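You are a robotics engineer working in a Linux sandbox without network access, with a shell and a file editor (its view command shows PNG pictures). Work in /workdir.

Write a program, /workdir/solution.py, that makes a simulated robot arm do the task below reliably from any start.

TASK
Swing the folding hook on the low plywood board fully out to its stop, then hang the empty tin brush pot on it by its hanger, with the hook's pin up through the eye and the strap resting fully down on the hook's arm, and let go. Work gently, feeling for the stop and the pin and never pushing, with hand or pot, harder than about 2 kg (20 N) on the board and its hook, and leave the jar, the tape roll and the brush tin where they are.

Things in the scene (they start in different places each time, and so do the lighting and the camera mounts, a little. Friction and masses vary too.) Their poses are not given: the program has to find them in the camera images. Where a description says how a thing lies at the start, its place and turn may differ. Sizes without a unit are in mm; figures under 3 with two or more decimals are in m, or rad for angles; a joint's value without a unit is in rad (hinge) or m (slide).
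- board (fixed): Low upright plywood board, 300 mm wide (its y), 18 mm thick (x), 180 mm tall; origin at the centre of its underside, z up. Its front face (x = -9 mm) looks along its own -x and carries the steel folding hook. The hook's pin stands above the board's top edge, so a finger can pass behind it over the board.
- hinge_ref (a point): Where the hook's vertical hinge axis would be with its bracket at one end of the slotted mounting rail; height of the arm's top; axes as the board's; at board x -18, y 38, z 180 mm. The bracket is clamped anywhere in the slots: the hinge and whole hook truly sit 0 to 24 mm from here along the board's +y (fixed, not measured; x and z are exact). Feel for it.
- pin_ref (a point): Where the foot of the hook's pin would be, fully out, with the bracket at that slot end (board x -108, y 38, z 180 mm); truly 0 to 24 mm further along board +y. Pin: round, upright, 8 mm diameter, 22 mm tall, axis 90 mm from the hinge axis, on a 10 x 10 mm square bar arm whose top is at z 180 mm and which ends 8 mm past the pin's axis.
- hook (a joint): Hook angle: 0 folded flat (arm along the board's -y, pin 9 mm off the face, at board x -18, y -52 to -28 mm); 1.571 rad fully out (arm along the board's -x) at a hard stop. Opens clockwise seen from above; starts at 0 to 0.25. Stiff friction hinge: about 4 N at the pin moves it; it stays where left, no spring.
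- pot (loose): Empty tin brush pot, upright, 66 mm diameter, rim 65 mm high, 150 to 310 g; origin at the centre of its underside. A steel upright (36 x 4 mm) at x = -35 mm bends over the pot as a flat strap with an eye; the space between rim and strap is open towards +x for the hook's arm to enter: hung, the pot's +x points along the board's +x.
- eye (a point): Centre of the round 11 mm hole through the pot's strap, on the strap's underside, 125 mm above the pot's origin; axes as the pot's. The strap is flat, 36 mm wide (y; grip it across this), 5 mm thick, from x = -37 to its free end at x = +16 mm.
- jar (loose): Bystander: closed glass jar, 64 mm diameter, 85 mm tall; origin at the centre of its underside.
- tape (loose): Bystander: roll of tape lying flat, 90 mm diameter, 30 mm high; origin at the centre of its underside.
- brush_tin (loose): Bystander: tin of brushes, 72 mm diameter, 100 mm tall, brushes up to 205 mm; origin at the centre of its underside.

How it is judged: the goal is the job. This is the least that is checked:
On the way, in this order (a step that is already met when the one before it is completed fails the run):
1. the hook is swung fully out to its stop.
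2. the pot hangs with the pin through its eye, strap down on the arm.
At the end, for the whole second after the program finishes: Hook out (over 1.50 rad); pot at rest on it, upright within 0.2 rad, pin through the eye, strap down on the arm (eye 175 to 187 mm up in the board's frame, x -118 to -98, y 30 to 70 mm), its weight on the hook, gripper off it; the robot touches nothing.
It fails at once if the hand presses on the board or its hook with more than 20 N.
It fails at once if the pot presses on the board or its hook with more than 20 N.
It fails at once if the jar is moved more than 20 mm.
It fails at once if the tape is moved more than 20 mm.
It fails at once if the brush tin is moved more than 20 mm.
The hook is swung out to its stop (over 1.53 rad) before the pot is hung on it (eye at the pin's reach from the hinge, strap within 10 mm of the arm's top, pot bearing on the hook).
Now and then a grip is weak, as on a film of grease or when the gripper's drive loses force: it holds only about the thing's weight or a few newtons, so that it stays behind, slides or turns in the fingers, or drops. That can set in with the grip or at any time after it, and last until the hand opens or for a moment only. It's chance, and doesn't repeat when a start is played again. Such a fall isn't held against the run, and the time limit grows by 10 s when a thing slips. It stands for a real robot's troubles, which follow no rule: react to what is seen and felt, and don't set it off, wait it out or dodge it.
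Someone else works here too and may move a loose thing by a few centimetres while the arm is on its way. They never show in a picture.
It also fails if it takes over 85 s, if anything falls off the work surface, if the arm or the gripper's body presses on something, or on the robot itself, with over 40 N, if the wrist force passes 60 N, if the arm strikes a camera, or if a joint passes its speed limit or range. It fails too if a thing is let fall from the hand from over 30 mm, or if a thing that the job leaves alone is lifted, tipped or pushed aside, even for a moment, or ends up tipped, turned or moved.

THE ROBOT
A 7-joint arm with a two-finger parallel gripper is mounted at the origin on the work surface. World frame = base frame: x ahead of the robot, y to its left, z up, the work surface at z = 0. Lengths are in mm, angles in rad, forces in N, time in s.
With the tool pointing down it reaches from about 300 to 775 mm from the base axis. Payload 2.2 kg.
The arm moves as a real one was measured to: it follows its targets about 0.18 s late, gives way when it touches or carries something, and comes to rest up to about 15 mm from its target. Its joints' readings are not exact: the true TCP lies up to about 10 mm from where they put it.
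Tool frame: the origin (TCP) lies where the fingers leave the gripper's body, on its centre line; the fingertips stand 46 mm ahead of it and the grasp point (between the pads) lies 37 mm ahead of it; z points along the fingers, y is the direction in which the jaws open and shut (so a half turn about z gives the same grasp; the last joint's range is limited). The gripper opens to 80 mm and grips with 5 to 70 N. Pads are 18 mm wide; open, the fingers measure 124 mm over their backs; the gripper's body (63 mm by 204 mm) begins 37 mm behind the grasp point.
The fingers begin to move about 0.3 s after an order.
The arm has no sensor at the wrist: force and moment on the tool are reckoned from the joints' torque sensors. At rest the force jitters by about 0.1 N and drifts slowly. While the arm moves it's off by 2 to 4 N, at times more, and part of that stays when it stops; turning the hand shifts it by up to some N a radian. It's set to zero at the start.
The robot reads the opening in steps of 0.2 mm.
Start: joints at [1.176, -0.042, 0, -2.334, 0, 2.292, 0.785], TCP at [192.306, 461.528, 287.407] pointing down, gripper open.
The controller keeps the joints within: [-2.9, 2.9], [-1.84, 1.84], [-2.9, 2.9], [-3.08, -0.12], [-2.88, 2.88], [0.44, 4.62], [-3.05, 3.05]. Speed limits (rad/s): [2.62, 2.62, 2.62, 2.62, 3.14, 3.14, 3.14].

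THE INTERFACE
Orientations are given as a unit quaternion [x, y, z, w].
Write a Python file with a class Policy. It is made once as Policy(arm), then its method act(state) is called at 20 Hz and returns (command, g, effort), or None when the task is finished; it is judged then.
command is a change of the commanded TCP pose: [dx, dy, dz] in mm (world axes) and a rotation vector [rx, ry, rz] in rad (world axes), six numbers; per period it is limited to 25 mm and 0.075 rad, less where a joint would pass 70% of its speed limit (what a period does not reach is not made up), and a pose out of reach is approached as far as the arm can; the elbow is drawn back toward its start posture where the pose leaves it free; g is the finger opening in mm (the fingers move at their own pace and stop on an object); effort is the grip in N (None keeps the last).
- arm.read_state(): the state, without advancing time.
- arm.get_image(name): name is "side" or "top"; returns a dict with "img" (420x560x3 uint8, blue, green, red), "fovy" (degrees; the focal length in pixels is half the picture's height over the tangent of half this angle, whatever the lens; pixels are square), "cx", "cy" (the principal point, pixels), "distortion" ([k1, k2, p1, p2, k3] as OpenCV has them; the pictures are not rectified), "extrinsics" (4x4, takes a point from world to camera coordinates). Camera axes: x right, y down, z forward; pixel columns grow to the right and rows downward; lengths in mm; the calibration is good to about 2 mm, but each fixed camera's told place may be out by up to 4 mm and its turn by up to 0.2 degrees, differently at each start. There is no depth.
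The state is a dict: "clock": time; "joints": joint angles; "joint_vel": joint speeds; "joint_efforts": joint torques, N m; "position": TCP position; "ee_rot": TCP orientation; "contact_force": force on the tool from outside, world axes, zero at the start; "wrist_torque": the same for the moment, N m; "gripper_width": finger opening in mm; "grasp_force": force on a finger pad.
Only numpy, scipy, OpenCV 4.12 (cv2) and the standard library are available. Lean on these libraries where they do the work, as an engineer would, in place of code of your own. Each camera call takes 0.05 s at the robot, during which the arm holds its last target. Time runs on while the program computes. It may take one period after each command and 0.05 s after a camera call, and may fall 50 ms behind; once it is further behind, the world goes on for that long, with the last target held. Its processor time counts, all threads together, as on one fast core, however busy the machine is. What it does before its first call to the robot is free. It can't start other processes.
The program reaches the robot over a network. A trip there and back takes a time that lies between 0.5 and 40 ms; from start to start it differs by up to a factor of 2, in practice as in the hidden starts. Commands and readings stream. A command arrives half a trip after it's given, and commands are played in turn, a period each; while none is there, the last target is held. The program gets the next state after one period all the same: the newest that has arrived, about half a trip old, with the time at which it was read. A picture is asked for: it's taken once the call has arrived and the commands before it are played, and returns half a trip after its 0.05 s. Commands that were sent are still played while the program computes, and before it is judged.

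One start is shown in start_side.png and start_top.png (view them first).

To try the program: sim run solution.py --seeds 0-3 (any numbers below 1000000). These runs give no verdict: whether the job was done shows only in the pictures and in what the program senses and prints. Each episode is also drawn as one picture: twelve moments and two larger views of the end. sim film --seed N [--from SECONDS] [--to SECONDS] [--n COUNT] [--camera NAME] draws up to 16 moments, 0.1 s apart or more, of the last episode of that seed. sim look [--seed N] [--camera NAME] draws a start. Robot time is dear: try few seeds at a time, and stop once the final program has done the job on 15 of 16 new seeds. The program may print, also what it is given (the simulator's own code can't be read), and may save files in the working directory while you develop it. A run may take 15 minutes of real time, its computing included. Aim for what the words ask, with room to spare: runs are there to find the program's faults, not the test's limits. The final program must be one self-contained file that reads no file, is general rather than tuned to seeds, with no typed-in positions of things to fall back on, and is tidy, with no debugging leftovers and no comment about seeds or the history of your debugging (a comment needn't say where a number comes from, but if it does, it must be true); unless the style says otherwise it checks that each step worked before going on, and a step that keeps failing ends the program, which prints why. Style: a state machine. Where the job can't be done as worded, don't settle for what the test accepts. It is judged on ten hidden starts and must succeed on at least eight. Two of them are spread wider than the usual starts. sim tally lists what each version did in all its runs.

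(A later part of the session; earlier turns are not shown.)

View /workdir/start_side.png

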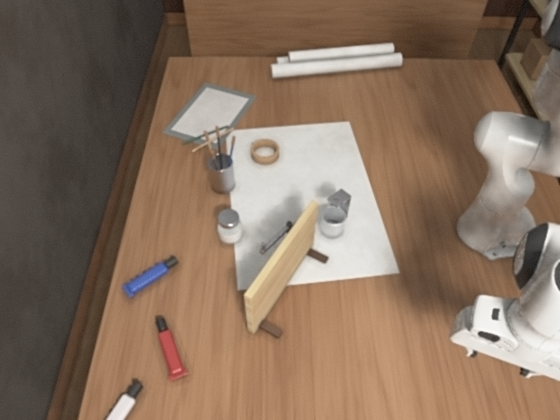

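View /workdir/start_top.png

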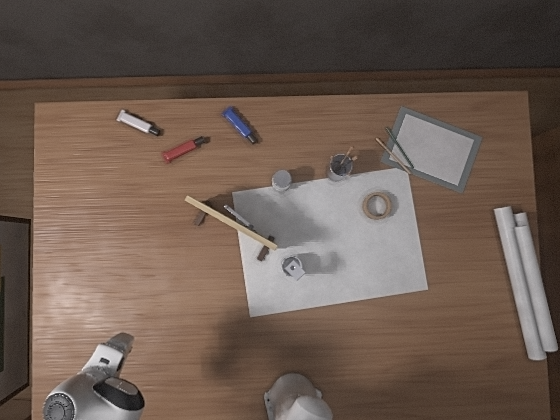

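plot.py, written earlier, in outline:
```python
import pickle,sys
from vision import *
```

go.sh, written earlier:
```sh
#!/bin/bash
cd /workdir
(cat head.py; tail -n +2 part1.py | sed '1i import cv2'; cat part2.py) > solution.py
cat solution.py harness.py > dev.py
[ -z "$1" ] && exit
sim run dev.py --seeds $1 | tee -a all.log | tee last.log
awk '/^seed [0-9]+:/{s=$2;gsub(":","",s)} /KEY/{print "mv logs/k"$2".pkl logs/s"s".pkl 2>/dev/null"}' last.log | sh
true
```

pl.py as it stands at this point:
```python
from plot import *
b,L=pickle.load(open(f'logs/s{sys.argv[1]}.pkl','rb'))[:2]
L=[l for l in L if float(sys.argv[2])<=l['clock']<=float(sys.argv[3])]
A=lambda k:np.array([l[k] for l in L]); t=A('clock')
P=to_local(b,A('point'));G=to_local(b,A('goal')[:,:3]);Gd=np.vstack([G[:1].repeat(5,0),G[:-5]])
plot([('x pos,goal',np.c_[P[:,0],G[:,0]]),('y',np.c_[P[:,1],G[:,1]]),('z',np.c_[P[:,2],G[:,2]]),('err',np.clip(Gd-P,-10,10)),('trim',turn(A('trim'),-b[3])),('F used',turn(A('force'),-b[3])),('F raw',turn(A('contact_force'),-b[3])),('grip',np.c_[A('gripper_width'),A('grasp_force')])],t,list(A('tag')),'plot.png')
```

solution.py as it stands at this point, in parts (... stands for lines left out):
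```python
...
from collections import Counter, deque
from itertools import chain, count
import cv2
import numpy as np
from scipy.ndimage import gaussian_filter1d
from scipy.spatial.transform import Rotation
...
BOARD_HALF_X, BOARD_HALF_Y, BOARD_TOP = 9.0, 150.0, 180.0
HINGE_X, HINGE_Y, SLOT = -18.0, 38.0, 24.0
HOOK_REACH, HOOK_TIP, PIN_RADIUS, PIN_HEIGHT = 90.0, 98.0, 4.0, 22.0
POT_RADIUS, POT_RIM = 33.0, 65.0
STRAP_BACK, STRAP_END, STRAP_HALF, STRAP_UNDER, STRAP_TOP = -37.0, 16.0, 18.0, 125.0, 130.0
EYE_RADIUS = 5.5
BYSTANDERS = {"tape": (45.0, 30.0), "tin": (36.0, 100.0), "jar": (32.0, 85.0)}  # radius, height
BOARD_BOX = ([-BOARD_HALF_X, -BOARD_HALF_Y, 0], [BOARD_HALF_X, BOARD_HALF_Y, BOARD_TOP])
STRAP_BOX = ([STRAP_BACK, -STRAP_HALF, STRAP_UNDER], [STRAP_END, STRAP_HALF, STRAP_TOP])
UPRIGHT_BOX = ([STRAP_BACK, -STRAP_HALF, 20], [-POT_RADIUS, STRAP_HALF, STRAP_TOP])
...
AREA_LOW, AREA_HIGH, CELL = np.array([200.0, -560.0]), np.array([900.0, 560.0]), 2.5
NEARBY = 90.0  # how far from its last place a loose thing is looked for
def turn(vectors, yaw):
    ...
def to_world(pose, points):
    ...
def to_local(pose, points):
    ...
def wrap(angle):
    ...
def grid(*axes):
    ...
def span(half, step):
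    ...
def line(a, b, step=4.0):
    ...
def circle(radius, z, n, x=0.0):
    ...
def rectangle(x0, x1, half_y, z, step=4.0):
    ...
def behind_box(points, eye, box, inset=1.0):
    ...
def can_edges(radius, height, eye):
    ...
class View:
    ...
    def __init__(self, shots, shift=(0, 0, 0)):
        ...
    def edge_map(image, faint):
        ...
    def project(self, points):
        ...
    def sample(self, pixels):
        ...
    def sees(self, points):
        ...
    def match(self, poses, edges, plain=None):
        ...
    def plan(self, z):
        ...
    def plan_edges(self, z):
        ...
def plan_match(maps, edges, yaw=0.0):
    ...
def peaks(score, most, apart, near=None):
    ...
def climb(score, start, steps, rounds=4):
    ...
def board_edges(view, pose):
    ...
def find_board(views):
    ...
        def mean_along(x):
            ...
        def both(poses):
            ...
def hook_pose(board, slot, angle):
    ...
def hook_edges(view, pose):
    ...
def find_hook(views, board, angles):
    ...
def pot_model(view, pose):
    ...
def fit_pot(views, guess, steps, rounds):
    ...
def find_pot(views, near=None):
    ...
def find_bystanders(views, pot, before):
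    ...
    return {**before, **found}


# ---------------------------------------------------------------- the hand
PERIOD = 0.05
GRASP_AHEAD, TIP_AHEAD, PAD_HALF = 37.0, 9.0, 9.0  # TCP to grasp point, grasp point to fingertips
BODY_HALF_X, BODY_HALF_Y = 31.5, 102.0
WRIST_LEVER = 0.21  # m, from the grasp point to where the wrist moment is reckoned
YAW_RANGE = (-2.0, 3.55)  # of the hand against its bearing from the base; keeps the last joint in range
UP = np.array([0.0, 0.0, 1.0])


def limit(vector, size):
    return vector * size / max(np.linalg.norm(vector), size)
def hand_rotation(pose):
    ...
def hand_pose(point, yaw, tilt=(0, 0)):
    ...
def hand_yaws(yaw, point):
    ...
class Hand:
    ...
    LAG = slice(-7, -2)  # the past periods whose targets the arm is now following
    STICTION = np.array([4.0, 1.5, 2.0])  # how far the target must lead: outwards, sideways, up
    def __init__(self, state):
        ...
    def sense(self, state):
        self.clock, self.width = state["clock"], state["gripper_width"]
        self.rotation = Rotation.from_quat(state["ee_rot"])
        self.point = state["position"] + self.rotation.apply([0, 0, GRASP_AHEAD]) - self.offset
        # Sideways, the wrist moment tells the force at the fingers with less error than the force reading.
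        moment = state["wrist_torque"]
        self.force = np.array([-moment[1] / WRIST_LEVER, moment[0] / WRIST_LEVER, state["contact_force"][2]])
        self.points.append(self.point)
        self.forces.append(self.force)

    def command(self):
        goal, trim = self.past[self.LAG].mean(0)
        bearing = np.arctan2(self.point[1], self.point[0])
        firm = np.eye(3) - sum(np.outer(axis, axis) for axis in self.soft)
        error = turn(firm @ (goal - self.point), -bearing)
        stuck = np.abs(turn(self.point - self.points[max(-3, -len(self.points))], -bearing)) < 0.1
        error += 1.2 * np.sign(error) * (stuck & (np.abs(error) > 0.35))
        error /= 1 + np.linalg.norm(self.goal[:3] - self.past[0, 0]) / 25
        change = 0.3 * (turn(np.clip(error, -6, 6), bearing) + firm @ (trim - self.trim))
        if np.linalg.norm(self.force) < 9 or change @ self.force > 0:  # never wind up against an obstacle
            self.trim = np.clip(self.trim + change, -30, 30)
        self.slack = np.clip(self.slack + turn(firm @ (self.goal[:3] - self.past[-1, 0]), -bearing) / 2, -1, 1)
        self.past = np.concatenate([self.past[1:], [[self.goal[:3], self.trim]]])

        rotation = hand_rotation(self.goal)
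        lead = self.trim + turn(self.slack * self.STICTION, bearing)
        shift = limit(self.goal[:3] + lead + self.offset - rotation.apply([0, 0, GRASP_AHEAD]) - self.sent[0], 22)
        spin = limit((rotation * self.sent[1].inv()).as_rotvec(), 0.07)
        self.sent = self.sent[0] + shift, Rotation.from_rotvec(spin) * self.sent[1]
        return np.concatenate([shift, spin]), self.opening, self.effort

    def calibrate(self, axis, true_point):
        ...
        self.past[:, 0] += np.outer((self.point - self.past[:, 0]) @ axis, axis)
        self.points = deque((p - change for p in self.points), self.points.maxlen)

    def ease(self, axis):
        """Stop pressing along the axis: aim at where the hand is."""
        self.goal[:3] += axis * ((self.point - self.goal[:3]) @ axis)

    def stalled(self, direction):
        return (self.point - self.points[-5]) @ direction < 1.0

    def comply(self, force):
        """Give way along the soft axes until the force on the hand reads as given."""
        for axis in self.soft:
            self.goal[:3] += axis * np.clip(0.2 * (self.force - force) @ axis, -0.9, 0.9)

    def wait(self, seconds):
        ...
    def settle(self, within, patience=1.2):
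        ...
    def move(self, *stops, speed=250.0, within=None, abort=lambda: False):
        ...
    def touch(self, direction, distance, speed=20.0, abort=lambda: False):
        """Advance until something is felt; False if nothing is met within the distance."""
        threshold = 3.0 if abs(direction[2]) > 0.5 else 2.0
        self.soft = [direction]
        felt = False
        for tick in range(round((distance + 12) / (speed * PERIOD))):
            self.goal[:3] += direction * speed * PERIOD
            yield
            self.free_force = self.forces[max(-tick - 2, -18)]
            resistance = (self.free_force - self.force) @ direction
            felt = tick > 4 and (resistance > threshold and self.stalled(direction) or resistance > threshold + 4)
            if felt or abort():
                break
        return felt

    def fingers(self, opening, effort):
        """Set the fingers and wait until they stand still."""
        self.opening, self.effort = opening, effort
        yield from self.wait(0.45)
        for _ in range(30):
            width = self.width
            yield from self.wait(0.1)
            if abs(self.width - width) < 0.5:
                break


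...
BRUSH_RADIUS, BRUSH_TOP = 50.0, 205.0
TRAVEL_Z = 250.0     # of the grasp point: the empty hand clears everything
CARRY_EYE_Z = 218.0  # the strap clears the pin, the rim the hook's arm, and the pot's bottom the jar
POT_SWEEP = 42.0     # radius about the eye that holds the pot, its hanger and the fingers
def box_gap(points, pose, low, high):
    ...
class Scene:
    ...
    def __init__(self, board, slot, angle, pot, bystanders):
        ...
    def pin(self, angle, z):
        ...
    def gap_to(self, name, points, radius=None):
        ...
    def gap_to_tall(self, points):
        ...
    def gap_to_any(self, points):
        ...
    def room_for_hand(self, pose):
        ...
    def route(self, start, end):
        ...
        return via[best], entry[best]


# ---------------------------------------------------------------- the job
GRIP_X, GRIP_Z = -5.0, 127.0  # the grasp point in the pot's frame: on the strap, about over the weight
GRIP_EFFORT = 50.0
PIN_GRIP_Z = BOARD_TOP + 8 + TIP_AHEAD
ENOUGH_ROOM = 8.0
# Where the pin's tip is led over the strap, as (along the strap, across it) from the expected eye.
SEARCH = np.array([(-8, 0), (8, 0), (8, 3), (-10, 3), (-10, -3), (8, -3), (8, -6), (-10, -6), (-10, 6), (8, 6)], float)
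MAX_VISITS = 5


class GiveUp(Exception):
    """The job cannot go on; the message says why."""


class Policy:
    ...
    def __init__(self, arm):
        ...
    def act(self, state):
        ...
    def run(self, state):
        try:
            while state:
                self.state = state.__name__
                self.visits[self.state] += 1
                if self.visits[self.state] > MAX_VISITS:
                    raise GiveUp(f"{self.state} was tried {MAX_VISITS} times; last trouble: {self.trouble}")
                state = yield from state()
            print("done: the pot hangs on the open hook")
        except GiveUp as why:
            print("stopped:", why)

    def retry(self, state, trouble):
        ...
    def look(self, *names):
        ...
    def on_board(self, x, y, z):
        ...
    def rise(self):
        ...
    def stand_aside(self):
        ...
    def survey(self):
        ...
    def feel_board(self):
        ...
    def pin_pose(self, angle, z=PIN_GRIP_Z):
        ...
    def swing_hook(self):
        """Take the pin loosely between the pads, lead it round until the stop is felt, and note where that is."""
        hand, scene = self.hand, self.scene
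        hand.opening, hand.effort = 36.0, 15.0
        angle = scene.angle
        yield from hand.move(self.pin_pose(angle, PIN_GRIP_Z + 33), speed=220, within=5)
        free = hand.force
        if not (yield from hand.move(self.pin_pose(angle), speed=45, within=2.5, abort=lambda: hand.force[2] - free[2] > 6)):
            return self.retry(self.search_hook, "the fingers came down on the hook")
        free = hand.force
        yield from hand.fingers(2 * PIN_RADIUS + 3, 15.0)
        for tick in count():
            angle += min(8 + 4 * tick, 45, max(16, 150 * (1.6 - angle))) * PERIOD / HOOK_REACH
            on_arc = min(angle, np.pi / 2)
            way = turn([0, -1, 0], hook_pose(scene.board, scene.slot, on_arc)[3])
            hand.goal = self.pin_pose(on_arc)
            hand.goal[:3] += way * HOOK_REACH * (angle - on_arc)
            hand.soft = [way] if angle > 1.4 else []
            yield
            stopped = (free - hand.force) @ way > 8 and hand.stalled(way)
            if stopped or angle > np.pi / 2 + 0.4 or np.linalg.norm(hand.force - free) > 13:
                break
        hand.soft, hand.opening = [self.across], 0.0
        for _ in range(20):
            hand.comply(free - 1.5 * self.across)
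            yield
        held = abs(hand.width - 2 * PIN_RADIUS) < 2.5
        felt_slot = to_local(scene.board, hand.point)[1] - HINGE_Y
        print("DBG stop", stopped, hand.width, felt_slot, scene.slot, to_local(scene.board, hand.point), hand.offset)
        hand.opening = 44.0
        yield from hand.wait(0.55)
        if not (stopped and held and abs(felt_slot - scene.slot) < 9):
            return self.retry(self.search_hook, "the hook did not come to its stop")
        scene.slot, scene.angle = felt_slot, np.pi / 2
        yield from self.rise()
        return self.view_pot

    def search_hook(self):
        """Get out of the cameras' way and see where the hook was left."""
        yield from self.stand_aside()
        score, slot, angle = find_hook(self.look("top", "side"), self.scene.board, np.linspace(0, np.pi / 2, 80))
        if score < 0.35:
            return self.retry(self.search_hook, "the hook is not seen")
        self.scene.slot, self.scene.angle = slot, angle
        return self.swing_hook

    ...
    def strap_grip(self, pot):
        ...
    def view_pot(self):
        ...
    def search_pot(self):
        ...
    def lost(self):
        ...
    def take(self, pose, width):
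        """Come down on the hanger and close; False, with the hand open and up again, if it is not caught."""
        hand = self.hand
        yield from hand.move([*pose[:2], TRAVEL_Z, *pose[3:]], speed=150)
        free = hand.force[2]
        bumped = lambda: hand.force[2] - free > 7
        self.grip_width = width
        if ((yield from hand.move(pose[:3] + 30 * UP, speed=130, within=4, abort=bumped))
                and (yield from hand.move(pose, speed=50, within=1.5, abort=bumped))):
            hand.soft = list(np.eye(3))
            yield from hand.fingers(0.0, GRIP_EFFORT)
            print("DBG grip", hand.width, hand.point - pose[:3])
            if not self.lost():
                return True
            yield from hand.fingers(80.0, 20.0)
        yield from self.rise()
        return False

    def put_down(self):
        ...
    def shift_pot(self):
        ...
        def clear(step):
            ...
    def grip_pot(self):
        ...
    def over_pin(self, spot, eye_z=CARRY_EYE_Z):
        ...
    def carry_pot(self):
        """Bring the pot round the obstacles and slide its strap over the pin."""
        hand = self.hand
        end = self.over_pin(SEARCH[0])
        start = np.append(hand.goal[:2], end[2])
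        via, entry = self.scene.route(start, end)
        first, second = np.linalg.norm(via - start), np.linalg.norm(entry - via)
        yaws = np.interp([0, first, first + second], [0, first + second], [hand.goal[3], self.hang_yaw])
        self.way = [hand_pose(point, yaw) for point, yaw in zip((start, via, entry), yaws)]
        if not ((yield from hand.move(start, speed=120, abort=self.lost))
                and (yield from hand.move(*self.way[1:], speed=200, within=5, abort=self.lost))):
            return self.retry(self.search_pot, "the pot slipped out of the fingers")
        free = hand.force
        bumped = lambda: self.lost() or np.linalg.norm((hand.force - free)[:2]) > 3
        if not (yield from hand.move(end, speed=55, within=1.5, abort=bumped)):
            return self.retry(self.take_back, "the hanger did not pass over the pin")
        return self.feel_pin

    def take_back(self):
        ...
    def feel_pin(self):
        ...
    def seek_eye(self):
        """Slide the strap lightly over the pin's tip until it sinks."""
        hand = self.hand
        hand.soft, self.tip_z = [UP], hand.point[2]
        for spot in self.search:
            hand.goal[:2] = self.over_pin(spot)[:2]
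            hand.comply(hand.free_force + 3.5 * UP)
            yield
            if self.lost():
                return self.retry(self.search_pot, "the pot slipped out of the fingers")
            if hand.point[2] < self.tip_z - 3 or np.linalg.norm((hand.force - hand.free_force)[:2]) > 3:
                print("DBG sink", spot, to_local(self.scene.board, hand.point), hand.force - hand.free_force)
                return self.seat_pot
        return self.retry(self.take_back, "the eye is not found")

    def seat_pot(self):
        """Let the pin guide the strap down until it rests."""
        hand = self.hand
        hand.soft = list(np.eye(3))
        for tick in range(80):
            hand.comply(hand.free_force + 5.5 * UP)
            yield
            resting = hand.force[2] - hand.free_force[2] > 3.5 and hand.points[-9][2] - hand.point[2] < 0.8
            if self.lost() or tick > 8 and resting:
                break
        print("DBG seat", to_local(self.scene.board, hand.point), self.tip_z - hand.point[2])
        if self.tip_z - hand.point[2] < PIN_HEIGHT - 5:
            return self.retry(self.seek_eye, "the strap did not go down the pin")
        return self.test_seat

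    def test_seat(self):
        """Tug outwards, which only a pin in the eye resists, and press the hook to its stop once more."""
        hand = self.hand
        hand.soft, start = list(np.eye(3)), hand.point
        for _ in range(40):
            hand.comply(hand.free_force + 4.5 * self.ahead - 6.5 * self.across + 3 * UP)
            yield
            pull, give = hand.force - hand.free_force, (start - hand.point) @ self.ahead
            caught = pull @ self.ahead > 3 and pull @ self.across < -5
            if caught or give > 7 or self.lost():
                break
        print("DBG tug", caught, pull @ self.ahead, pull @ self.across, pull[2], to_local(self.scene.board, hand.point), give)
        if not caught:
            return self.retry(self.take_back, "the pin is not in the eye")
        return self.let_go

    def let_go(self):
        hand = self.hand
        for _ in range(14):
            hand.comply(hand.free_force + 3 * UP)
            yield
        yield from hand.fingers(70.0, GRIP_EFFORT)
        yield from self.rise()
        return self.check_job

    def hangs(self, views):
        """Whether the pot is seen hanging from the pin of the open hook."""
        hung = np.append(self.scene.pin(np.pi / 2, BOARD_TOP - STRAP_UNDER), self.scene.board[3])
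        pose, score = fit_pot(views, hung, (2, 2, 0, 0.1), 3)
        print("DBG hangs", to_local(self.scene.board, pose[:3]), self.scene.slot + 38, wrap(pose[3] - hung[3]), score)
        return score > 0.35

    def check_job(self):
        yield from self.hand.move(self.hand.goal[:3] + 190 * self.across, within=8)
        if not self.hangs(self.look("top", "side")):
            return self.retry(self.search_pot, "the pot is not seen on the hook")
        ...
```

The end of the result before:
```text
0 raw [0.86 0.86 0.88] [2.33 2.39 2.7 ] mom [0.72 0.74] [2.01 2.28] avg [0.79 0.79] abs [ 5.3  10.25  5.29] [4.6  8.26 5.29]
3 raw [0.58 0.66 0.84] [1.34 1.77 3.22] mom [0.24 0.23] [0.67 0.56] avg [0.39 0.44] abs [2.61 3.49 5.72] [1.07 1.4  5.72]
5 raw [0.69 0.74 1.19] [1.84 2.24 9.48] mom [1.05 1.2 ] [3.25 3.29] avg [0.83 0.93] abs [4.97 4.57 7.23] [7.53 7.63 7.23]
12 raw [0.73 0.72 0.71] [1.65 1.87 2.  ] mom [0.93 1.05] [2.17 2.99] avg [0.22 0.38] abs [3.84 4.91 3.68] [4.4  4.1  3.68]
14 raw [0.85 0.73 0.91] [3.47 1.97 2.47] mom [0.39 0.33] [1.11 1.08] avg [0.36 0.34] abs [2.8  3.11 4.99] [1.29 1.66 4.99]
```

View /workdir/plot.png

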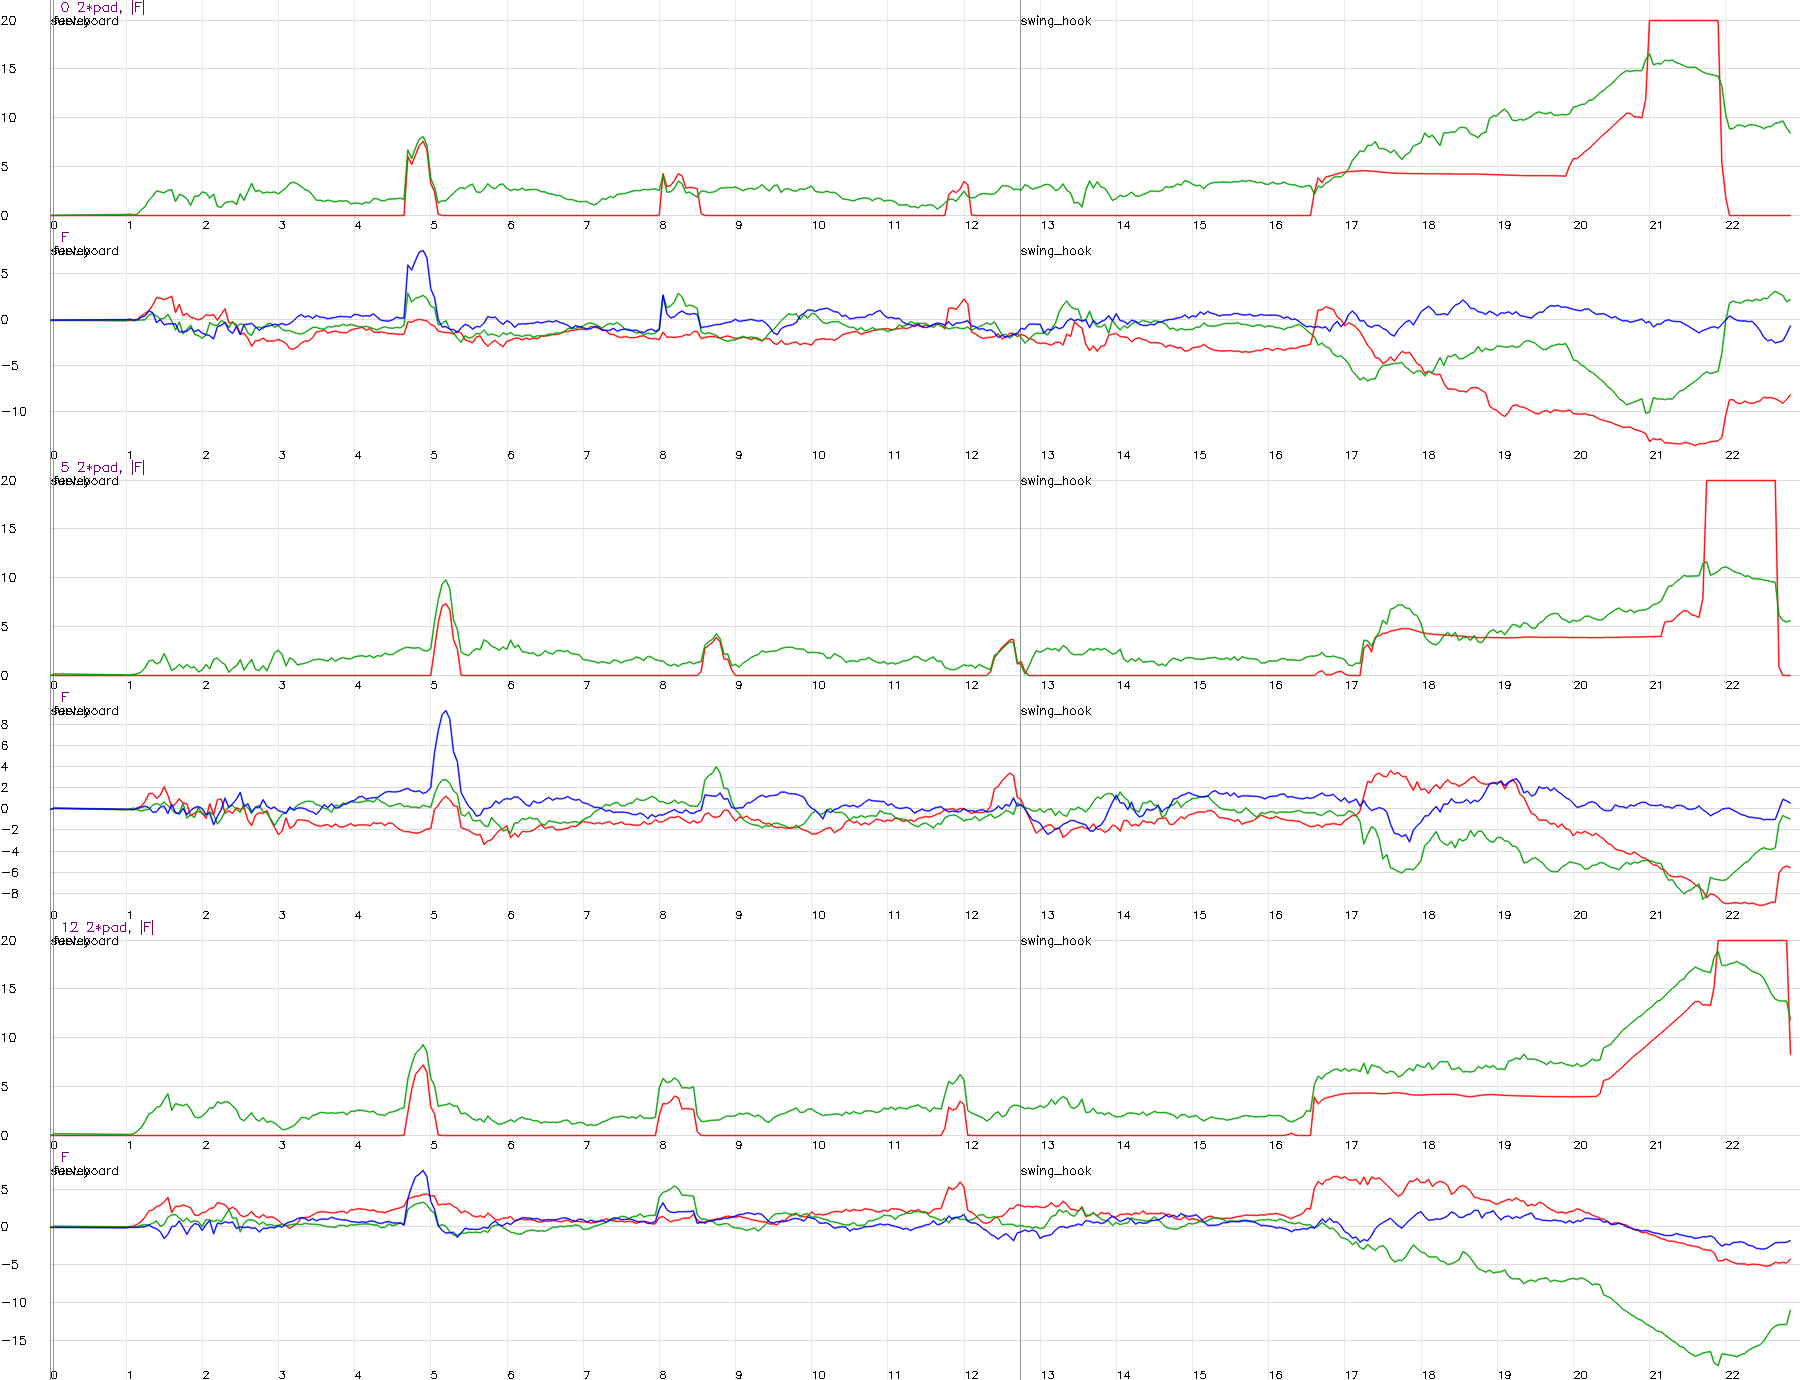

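```bash
cd /workdir; cat > onset.py <<'E'
from plot import *
np.set_printoptions(precision=2,suppress=True,linewidth=200)
for s in (0,3,5,12,14):
    b,L=pickle.load(open(f'logs/s{s}.pkl','rb'))[:2]
    A=lambda k:np.array([l[k] for l in L]); t=A('clock');tag=A('tag');g=2*A('grasp_force');P=to_local(b,A('point'));w=A('gripper_width')
    i=np.nonzero((tag=='swing_hook')&(g>5.2)&(P[:,0]<-100))[0][0]
    print(s,'\n load',g[i-3:i+12],'\n piny',(P[:,1]-w/2+4)[i-3:i+12],'w',w[i])
    for tg in('seat_pot','lower','test_seat'):
        if (tag==tg).any(): print(tg,P[tag==tg][::2,1][:16])
E
python3 onset.py
```

```text
0 
 load [4.05 4.03 5.09 5.84 5.84 6.17 6.53 6.82 7.17 7.58 7.97 8.32 8.67 9.02 9.39] 
 piny [60.24 61.05 61.84 62.13 62.13 62.26 62.4  62.5  62.63 62.79 62.94 63.06 63.2  63.33 63.47] w 10.992
seat_pot [62.75 62.66 62.44 62.32 62.12 61.96 61.88 61.79 61.7  61.47 61.24 61.15 60.96]
test_seat [60.85 60.82 60.83 60.87 60.91 61.04 61.13 61.19 61.38 61.66 61.96 62.28]
3 
 load [3.9  3.92 4.44 5.5  5.42 5.63 6.02 6.35 6.61 6.93 7.35 7.69 8.   8.34 8.68] 
 piny [42.76 43.48 44.19 44.59 44.61 44.65 44.82 44.96 45.03 45.18 45.32 45.46 45.57 45.7  45.8 ] w 10.992
lower [45.28 45.15 45.11 45.05 45.03 45.   44.95 44.91 44.89 44.83 44.66 44.47 44.44 44.35 44.25 44.14]
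5 
 load [ 3.99  3.99  3.99  5.47  5.54  5.58  6.    6.34  6.63  6.59  6.24  6.12  5.95  7.88 29.83] 
 piny [40.49 41.32 42.07 42.62 42.71 42.7  42.84 42.99 43.08 43.1  42.98 42.94 42.91 43.46 43.55] w 10.992
seat_pot [42.88 42.82 42.68 42.56 42.54 42.44 42.34 42.16 41.98 41.77 41.57 41.36 41.17 41.1  41.02]
test_seat [40.94 40.87 40.91 41.01 41.07 41.14 41.3  41.51 41.69 42.22 42.36 42.69 43.01]
12 
 load [3.99 3.99 4.29 5.64 5.74 5.99 6.39 6.71 7.04 7.44 7.82 8.16 8.48 8.8  9.14] 
 piny [49.02 49.78 50.58 51.07 51.14 51.23 51.38 51.49 51.6  51.75 51.9  52.02 52.13 52.26 52.38] w 10.992
seat_pot [53.28 53.29 53.13 52.63 51.9  50.39 50.42 50.44 50.48 50.48 50.5  50.47 50.46 50.47 50.46 50.48]
14 
 load [3.96 3.97 4.45 5.63 5.47 5.63 6.05 6.4  6.68 7.03 7.44 7.8  8.07 8.34 8.69] 
 piny [55.93 56.68 57.42 57.83 57.82 57.86 58.02 58.14 58.24 58.37 58.52 58.64 58.73 58.87 58.98] w 10.992
seat_pot [58.49 58.39 58.32 58.29 58.24 58.22 58.14 58.05 57.95 57.8  57.57 57.49 57.35 57.19 57.03 56.91]
test_seat [56.86 56.82 56.88 56.95 57.03 57.08 57.19 57.32 57.45 57.61 57.76 57.9  58.07 58.38 58.63 58.82]
```

```bash
cd /workdir; cat > ed.py <<'E'
s=open('part2.py').read()
def rep(a,b):
    global s
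    assert s.count(a)>=1,a
    s=s.replace(a,b)
def between(a,b,new):
    global s
    i=s.index(a);j=s.index(b,i) if b else len(s);s=s[:i]+new+s[j:]
def save(): open('part2.py','w').write(s)
E
python3 - <<'E'
from ed import *
between("WRIST_LEVER =","YAW_RANGE","")
between("        # Sideways, the wrist moment","        self.points.append",'''        self.force = np.array(state["contact_force"], float)  # drifts by several N: only recent changes count
        self.load = 2 * state["grasp_force"]  # the push on the fingers, as long as they grip nothing
''')
rep("if np.linalg.norm(self.force) < 9 or change @ self.force > 0:  # never","jolt = self.jolt(20)\n        if np.linalg.norm(jolt) < 5 or change @ jolt > 0:  # never")
rep('''    def stalled(''','''    def jolt(self, periods):
        """The change of the force over the last periods."""
        return self.force - self.forces[max(-periods - 1, -len(self.forces))]

    def stalled(''')
between("    def comply(","    def wait(",'''    def press_down(self, force):
        """One period of pressing down with this force, over what was read before the last touch."""
        self.goal[2] += np.clip(0.2 * (self.force[2] - self.free_force[2] - force), -0.9, 0.9)

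''')
between("        threshold = 3.0 if","    def fingers(",'''        self.soft, empty, felt = [direction], self.load < 0.5, False
        for tick in range(round((distance + 12) / (speed * PERIOD))):
            self.goal[:3] += direction * speed * PERIOD
            yield
            jolt = self.jolt(min(tick + 1, 13))
            self.free_force, resistance = self.force - jolt, -jolt @ direction
            stalled = tick > 4 and self.stalled(direction)
            felt = resistance > 7 or stalled and resistance > 3.2 or empty and self.load > (1.5 if stalled else 4)
            if felt or abort():
                break
        return felt

''')
between("        free = hand.force\n        if not (yield from hand.move(self.pin_pose(angle), speed=45","    def search_hook",'''        if not (yield from hand.move(self.pin_pose(angle), speed=45, within=2.5, abort=hand.bumped)):
            return self.retry(self.search_hook, "the fingers came down on the hook")
        yield from hand.fingers(2 * PIN_RADIUS + 3, 15.0)
        track = []  # the load, and the pin's place along the board
        for tick in count():
            angle += min(8 + 4 * tick, 45, max(16, 150 * (1.6 - angle))) * PERIOD / HOOK_REACH
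            on_arc = min(angle, np.pi / 2)
            way = turn([0, -1, 0], hook_pose(scene.board, scene.slot, on_arc)[3])
            hand.goal = self.pin_pose(on_arc)
            hand.goal[:3] += way * HOOK_REACH * (angle - on_arc)
            hand.soft = [self.ahead, self.across] if angle > 1.42 else []
            yield
            track.append((hand.load, to_local(scene.board, hand.point)[1] - hand.width / 2 + PIN_RADIUS))
            stopped = hand.load > STOP_FORCE and hand.stalled(way)
            if stopped or angle > np.pi / 2 + 0.4 or hand.load > 12 or np.linalg.norm(hand.jolt(20)) > 12:
                break
        # The stop yields a little, so the pin is taken to be where the load last was that of the hinge's friction.
        felt_slot = next((y for load, y in reversed(track) if load < STOP_FORCE - 2.3), np.inf) - HINGE_Y
        print("DBG stop", stopped, hand.width, felt_slot, scene.slot, to_local(scene.board, hand.point), hand.offset)
        hand.ease(way)
        hand.opening = 44.0
        yield from hand.wait(0.55)
        if not (stopped and abs(felt_slot - scene.slot) < 9):
            return self.retry(self.search_hook, "the hook did not come to its stop")
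        scene.slot, scene.angle = felt_slot, np.pi / 2
        yield from self.rise()
        return self.view_pot

''')
rep('''    def stalled(''','''    def bumped(self):
        """Whether the empty hand has met something."""
        return self.load > 2 or self.jolt(10)[2] > 7

    def stalled(''')
rep("ENOUGH_ROOM = 8.0","STOP_FORCE = 7.5  # N, well over the hinge's friction\nENOUGH_ROOM = 8.0")
between("SEARCH = ","MAX_VISITS",'''SEARCH = np.array([(-9, 0), (9, 0), (9, 2.5), (-12, 2.5), (-12, -2.5), (11, -2.5), (11, -5), (-12, -5), (-12, 5), (9, 5)])
''')
rep('''        free = hand.force[2]
        bumped = lambda: hand.force[2] - free > 7
''','')
rep("within=4, abort=bumped","within=4, abort=hand.bumped")
rep("speed=50, within=1.5, abort=bumped","speed=50, within=1.5, abort=hand.bumped")
between("        free = hand.force\n        bumped = lambda: self.lost()","            return self.retry(self.take_back, \"the hanger did",'''        snagged = lambda: self.lost() or hand.jolt(8) @ (entry - end) / np.linalg.norm(entry - end) > 4.5
        if not (yield from hand.move(end, speed=55, within=3, abort=snagged)):
''')
between("        for spot in self.search:","    def hangs(",'''        for spot in self.search:
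            hand.goal[:2] = self.over_pin(spot)[:2]
            for _ in range(4):  # go slowly while the hand is off the line
                hand.press_down(4.0)
                yield
                if self.lost():
                    return self.retry(self.search_pot, "the pot slipped out of the fingers")
                behind = hand.goal[:3] - hand.point
                if hand.point[2] < self.tip_z - 2.5 or np.linalg.norm(behind[:2]) > 7:
                    print("DBG sink", spot, to_local(self.scene.board, hand.point), hand.force - hand.free_force)
                    return self.seat_pot
                if abs(behind @ self.across) < 0.9:
                    break
        return self.retry(self.take_back, "the eye is not found")

    def seat_pot(self):
        """Let the pin guide the strap down until it rests."""
        hand = self.hand
        hand.soft = list(np.eye(3))
        hand.ease(self.ahead)
        hand.ease(self.across)
        for tick in range(70):
            hand.press_down(6.0)
            yield
            depth = self.tip_z - hand.point[2]
            resting = hand.force[2] - hand.free_force[2] > 4 and hand.points[-9][2] - hand.point[2] < 0.8
            if self.lost() or depth > PIN_HEIGHT + 6 or tick > 10 and resting:
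                break
        print("DBG seat", to_local(self.scene.board, hand.point), depth)
        if depth < PIN_HEIGHT - 5:
            return self.retry(self.seek_eye, "the strap did not go down the pin")
        return self.test_seat

    def test_seat(self):
        """Tug outwards, which only a pin in the eye resists, and towards the hook's stop."""
        hand = self.hand
        hand.soft = list(np.eye(3))
        way = 0.83 * self.across - 0.55 * self.ahead
        start, start_goal, start_force = hand.point, hand.goal[:3].copy(), hand.force
        for _ in range(45):
            hand.goal[:3] += way * 14 * PERIOD
            hand.press_down(3.0)
            yield
            caught = (start_force - hand.force) @ way > 6 and hand.stalled(way)
            if caught or (start - hand.point) @ self.ahead > 7 or self.lost():
                break
        print("DBG tug", caught, (start_force - hand.force) @ way, to_local(self.scene.board, hand.point), hand.point - start)
        hand.goal[:3] += way * ((start_goal - hand.goal[:3]) @ way)
        for _ in range(6):
            hand.press_down(3.0)
            yield
        print("DBG seen", self.hangs(self.look("side")))
        if caught or self.hangs(self.look("side")):
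            return self.let_go
        return self.retry(self.take_back, "the pin is not in the eye")

    def let_go(self):
        yield from self.hand.fingers(70.0, GRIP_EFFORT)
        yield from self.rise()
        return self.check_job

''')
save()
E
sed -i "s/('F used',turn(A('force'),-b\[3\])),//" pl.py
./go.sh 12,16,17,18,19,20
```

```text
seed 12: ran (45.21 s, 0.86 s of it while the program computed)
  peaks (forces smoothed over 0.04 s; joint_speed as a share of its limit): {'wrist_N': 8.14, 'joint_speed': 0.46}
  printed:
    DBG stop True 10.992 12.572327973461093 9.0 [-109.54   53.41  197.07] [ 3.95 -5.69  4.02]
    DBG pot [ 598.5  -203.      0.      0.64] [ 599.75 -204.5     0.      0.61] 0.7161230697122871
    DBG room 26.33229204993704
    DBG grip 35.495 [ 0.33  0.24 -0.58]
    DBG land [-104.14   50.2   202.32] 200.90373632269996 3.141592653589793
    DBG sink [-4.73  0.  ] [-107.96   51.45  198.85] [-0.06  0.26  0.04]
    DBG seat [-109.87   50.19  180.11] 22.210758408353144
    DBG tug True 6.1772563527463475 [-110.41   51.12  180.08] [-0.29 -1.04 -0.03]
    DBG hangs [-107.25   45.63   55.  ] 50.57232797346109 0.30000000000000027 0.30271621138011423
    DBG seen False
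    DBG hangs [-109.4    48.44   55.  ] 50.57232797346109 0.02499999999999991 0.655515152559226
    done: the pot hangs on the open hook
    KEY 11465 survey 0.0 feel_board 0.1 swing_hook 12.6 view_pot 21.8 grip_pot 24.2 carry_pot 29.4 feel_pin 35.0 seek_eye 36.8 seat_pot 37.6 test_seat 38.9 let_go 40.6 check_job 42.4
seed 16: ran (58.7 s, 2.48 s of it while the program computed)
  peaks (forces smoothed over 0.04 s; joint_speed as a share of its limit): {'wrist_N': 7.98, 'joint_speed': 0.47}; upsets: ['pot was moved 20 mm at 3.1 s']
  printed:
    DBG stop True 10.992 18.8045212079246 14.0 [-108.68   59.29  196.89] [ 3.15 -1.28  3.44]
    DBG pot [593.   -95.75   0.     3.42] [613.5 -99.5   0.    3.4] 0.42917498334940346
    24.2 s: the pot is not seen under the hand
    DBG hangs [-108.05   56.1    55.  ] 56.8045212079246 0.30000000000000027 0.028403449797865188
    DBG search [613.25 -99.25   0.     3.43] 0.5754630152138903
    DBG pot [613.25 -99.25   0.     3.43] [611.5  -98.25   0.     3.32] 0.42713329067666755
    31.4 s: the pot is not seen under the hand
    DBG hangs [-109.84   55.87   55.  ] 56.8045212079246 0.25 0.023329920618349445
    DBG search [613.25 -99.25   0.     3.43] 0.5749947070119508
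    DBG pot [613.25 -99.25   0.     3.43] [611.75 -99.     0.     3.34] 0.43872905372601323
    38.6 s: the pot is not seen under the hand
    DBG hangs [-109.08   56.53   55.  ] 56.8045212079246 0.25 0.015028068727043082
    DBG search [612.75 -99.25   0.     3.42] 0.5756472250840599
    DBG pot [612.75 -99.25   0.     3.42] [611.75 -98.5    0.     3.34] 0.4252372947934421
    45.8 s: the pot is not seen under the hand
    DBG hangs [-109.84   55.87   55.  ] 56.8045212079246 0.25 0.013883328346440455
    DBG search [612.75 -99.5    0.     3.45] 0.5771651177754415
    DBG pot [612.75 -99.5    0.     3.45] [611.5  -98.5    0.     3.34] 0.4418256521966327
    53.1 s: the pot is not seen under the hand
    DBG hangs [-109.84   55.87   55.  ] 56.8045212079246 0.2250000000000001 0.008488137679486555
    DBG search [613.   -99.5    0.     3.42] 0.5851829844280354
    stopped: view_pot was tried 5 times; last trouble: the pot is not seen under the hand
    KEY 46659 survey 0.0 feel_board 0.1 swing_hook 13.1 view_pot 22.8 search_pot 24.2 view_pot 28.0 search_pot 31.4 view_pot 35.2 search_pot 38.6 view_pot 42.4 search_pot 45.8 view_pot 49.6 search_pot 53.1 view_pot 56.9
seed 17: ran (43.95 s, 0.69 s of it while the program computed)
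  peaks (forces smoothed over 0.04 s; joint_speed as a share of its limit): {'wrist_N': 8.3, 'joint_speed': 0.46}
  printed:
    DBG stop True 10.992 9.097620556948065 5.0 [-108.54   49.87  196.83] [ 6.55 -6.37  3.71]
    DBG pot [ 458.75 -180.25    0.      0.35] [ 459.   -182.5     0.      0.37] 0.7986973377483446
    DBG room 115.91113634101816
    DBG grip 35.266 [-0.26  0.43 -1.6 ]
    DBG land [-103.99   47.19  202.19] 201.79411922669024 3.141592653589793
    DBG sink [-0.15  0.  ] [-110.88   47.3   198.58] [-0.22  0.93 -0.26]
    DBG seat [-113.08   45.93  179.45] 22.745094387820075
    DBG tug True 6.013304593286187 [-114.84   47.06  179.45] [ 0.61 -2.    0.  ]
    DBG hangs [-104.98   45.07   55.  ] 47.097620556948065 0.2749999999999999 0.23942535360913245
    DBG seen False
    DBG hangs [-108.67   43.25   55.  ] 47.097620556948065 -0.02499999999999991 0.5629889086024277
    done: the pot hangs on the open hook
    KEY 32646 survey 0.0 feel_board 0.1 swing_hook 12.6 view_pot 22.1 grip_pot 23.8 carry_pot 27.6 feel_pin 32.5 seek_eye 34.3 seat_pot 36.1 test_seat 37.6 let_go 39.2 check_job 41.1
seed 18: ran (59.91 s, 1.38 s of it while the program computed)
  peaks (forces smoothed over 0.04 s; joint_speed as a share of its limit): {'wrist_N': 10.34, 'joint_speed': 0.38}; upsets: ['pot was moved 35 mm at 24.5 s']
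  printed:
    DBG stop True 10.992 27.40490553952128 23.0 [-110.39   67.97  197.2 ] [ 4.61 -7.69  3.36]
    DBG pot [473.25 -97.75   0.     2.26] [473.75 -97.25   0.     2.26] 0.6526397288942826
    DBG room 97.51849213073817
    27.0 s: the strap is not between the fingers
    DBG pot [473.75 -97.25   0.     2.26] [504.   -80.25   0.     2.26] 0.5976682253113011
    DBG room 87.77107333835085
    DBG grip 35.266 [-1.09  0.44 -1.25]
    32.2 s: the pot slipped out of the fingers
    DBG hangs [-106.93   71.14   55.  ] 65.40490553952128 0.04999999999999982 0.04137070084981362
    DBG search [509.25 -77.75   0.     2.24] 0.5775901137551175
    DBG pot [509.25 -77.75   0.     2.24] [507.   -78.5    0.     2.29] 0.6048480024371407
    DBG room 91.32326302389706
    DBG grip 35.266 [ 0.07  0.77 -2.44]
    DBG land [-104.28   65.38  200.7 ] 201.14872252935868 3.141592653589793
    DBG sink [-0.15  0.  ] [-111.08   65.86  197.93] [-0.08  0.89  0.32]
    DBG seat [-113.1    63.92  178.45] 22.25605302147096
    DBG tug True 6.061509701818154 [-114.96   65.08  177.87] [ 0.36 -2.16 -0.58]
    DBG hangs [-111.77   63.4    55.  ] 65.40490553952128 0.20000000000000018 0.36769690687602435
    DBG seen True
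    DBG hangs [-110.32   62.78   55.  ] 65.40490553952128 -0.02499999999999991 0.6074387094002397
    done: the pot hangs on the open hook
    KEY 24409 survey 0.0 feel_board 0.1 swing_hook 12.7 view_pot 21.7 grip_pot 23.2 view_pot 27.0 grip_pot 27.7 carry_pot 31.7 search_pot 32.2 view_pot 37.1 grip_pot 40.3 carry_pot 44.1 feel_pin 48.2 seek_eye 50.0 seat_pot 51.8 test_seat 53.2 let_go 55.2 check_job 57.1
seed 19: ran (42.64 s, 0.69 s of it while the program computed)
  peaks (forces smoothed over 0.04 s; joint_speed as a share of its limit): {'wrist_N': 8.11, 'joint_speed': 0.4}
  printed:
    DBG stop True 10.992 11.20409772091002 8.0 [-109.69   52.09  197.08] [ 2.65 -5.88  3.73]
    DBG pot [514.25 -10.5    0.     1.86] [511.25 -11.     0.     1.87] 0.6022204598501049
    DBG room 148.54345620395557
    DBG grip 35.266 [ 0.07  0.28 -1.7 ]
    DBG land [-103.86   49.14  202.1 ] 201.80145681962904 0.0
    DBG sink [3.2 0. ] [-114.93   49.65  198.56] [-0.76  0.27 -0.15]
    DBG seat [-116.85   48.98  180.02] 22.078885195117948
    DBG tug True 6.035644248566915 [-118.26   49.67  179.6 ] [ 0.41 -1.52 -0.42]
    DBG hangs [-108.12   46.     55.  ] 49.20409772091002 0.10000000000000009 0.25724641565880196
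    DBG seen False
    DBG hangs [-108.55   47.04   55.  ] 49.20409772091002 -0.04999999999999982 0.4937986683493844
    done: the pot hangs on the open hook
    KEY 11509 survey 0.0 feel_board 0.1 swing_hook 12.3 view_pot 21.2 grip_pot 22.6 carry_pot 26.4 feel_pin 30.5 seek_eye 32.2 seat_pot 34.7 test_seat 36.0 let_go 38.0 check_job 39.8
seed 20: ran (44.18 s, 0.78 s of it while the program computed)
  peaks (forces smoothed over 0.04 s; joint_speed as a share of its limit): {'wrist_N': 8.31, 'joint_speed': 0.44}; upsets: ['pot was moved 26 mm at 2.6 s']
  printed:
    DBG stop True 10.992 13.13155477592477 10.0 [-110.26   54.11  196.8 ] [ 3.29 -3.94  3.78]
    DBG pot [479.5   -9.25   0.     3.3 ] [456.75   6.     0.     3.27] 0.684665729975766
    DBG room 44.23805341342888
    DBG grip 35.266 [ 0.24  0.44 -1.19]
    DBG land [-103.93   51.42  203.17] 202.35902408054804 0.0
    DBG sink [1.07 0.  ] [-112.34   51.3   199.88] [0.38 0.39 0.05]
    DBG seat [-114.45   51.04  180.89] 22.272895786438028
    DBG tug True 6.050515518255952 [-116.05   52.19  180.83] [ 0.62 -1.86 -0.06]
    DBG hangs [-110.46   53.67   55.  ] 51.13155477592477 -0.07500000000000018 0.3315074029924488
    DBG seen False
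    DBG hangs [-110.5    51.17   55.  ] 51.13155477592477 0.0 0.6124111356299495
    done: the pot hangs on the open hook
    KEY 2486 survey 0.0 feel_board 0.1 swing_hook 12.6 view_pot 23.0 grip_pot 24.4 carry_pot 28.8 feel_pin 33.1 seek_eye 34.8 seat_pot 36.6 test_seat 38.0 let_go 39.5 check_job 41.3
seed 12 drawn, picture: /workdir/pics/film_31_12.png
seed 16 drawn, picture: /workdir/pics/film_31_16.png
seed 17 drawn, picture: /workdir/pics/film_31_17.png
seed 18 drawn, picture: /workdir/pics/film_31_18.png
seed 19 drawn, picture: /workdir/pics/film_31_19.png
seed 20 drawn, picture: /workdir/pics/film_31_20.png
6 run
```

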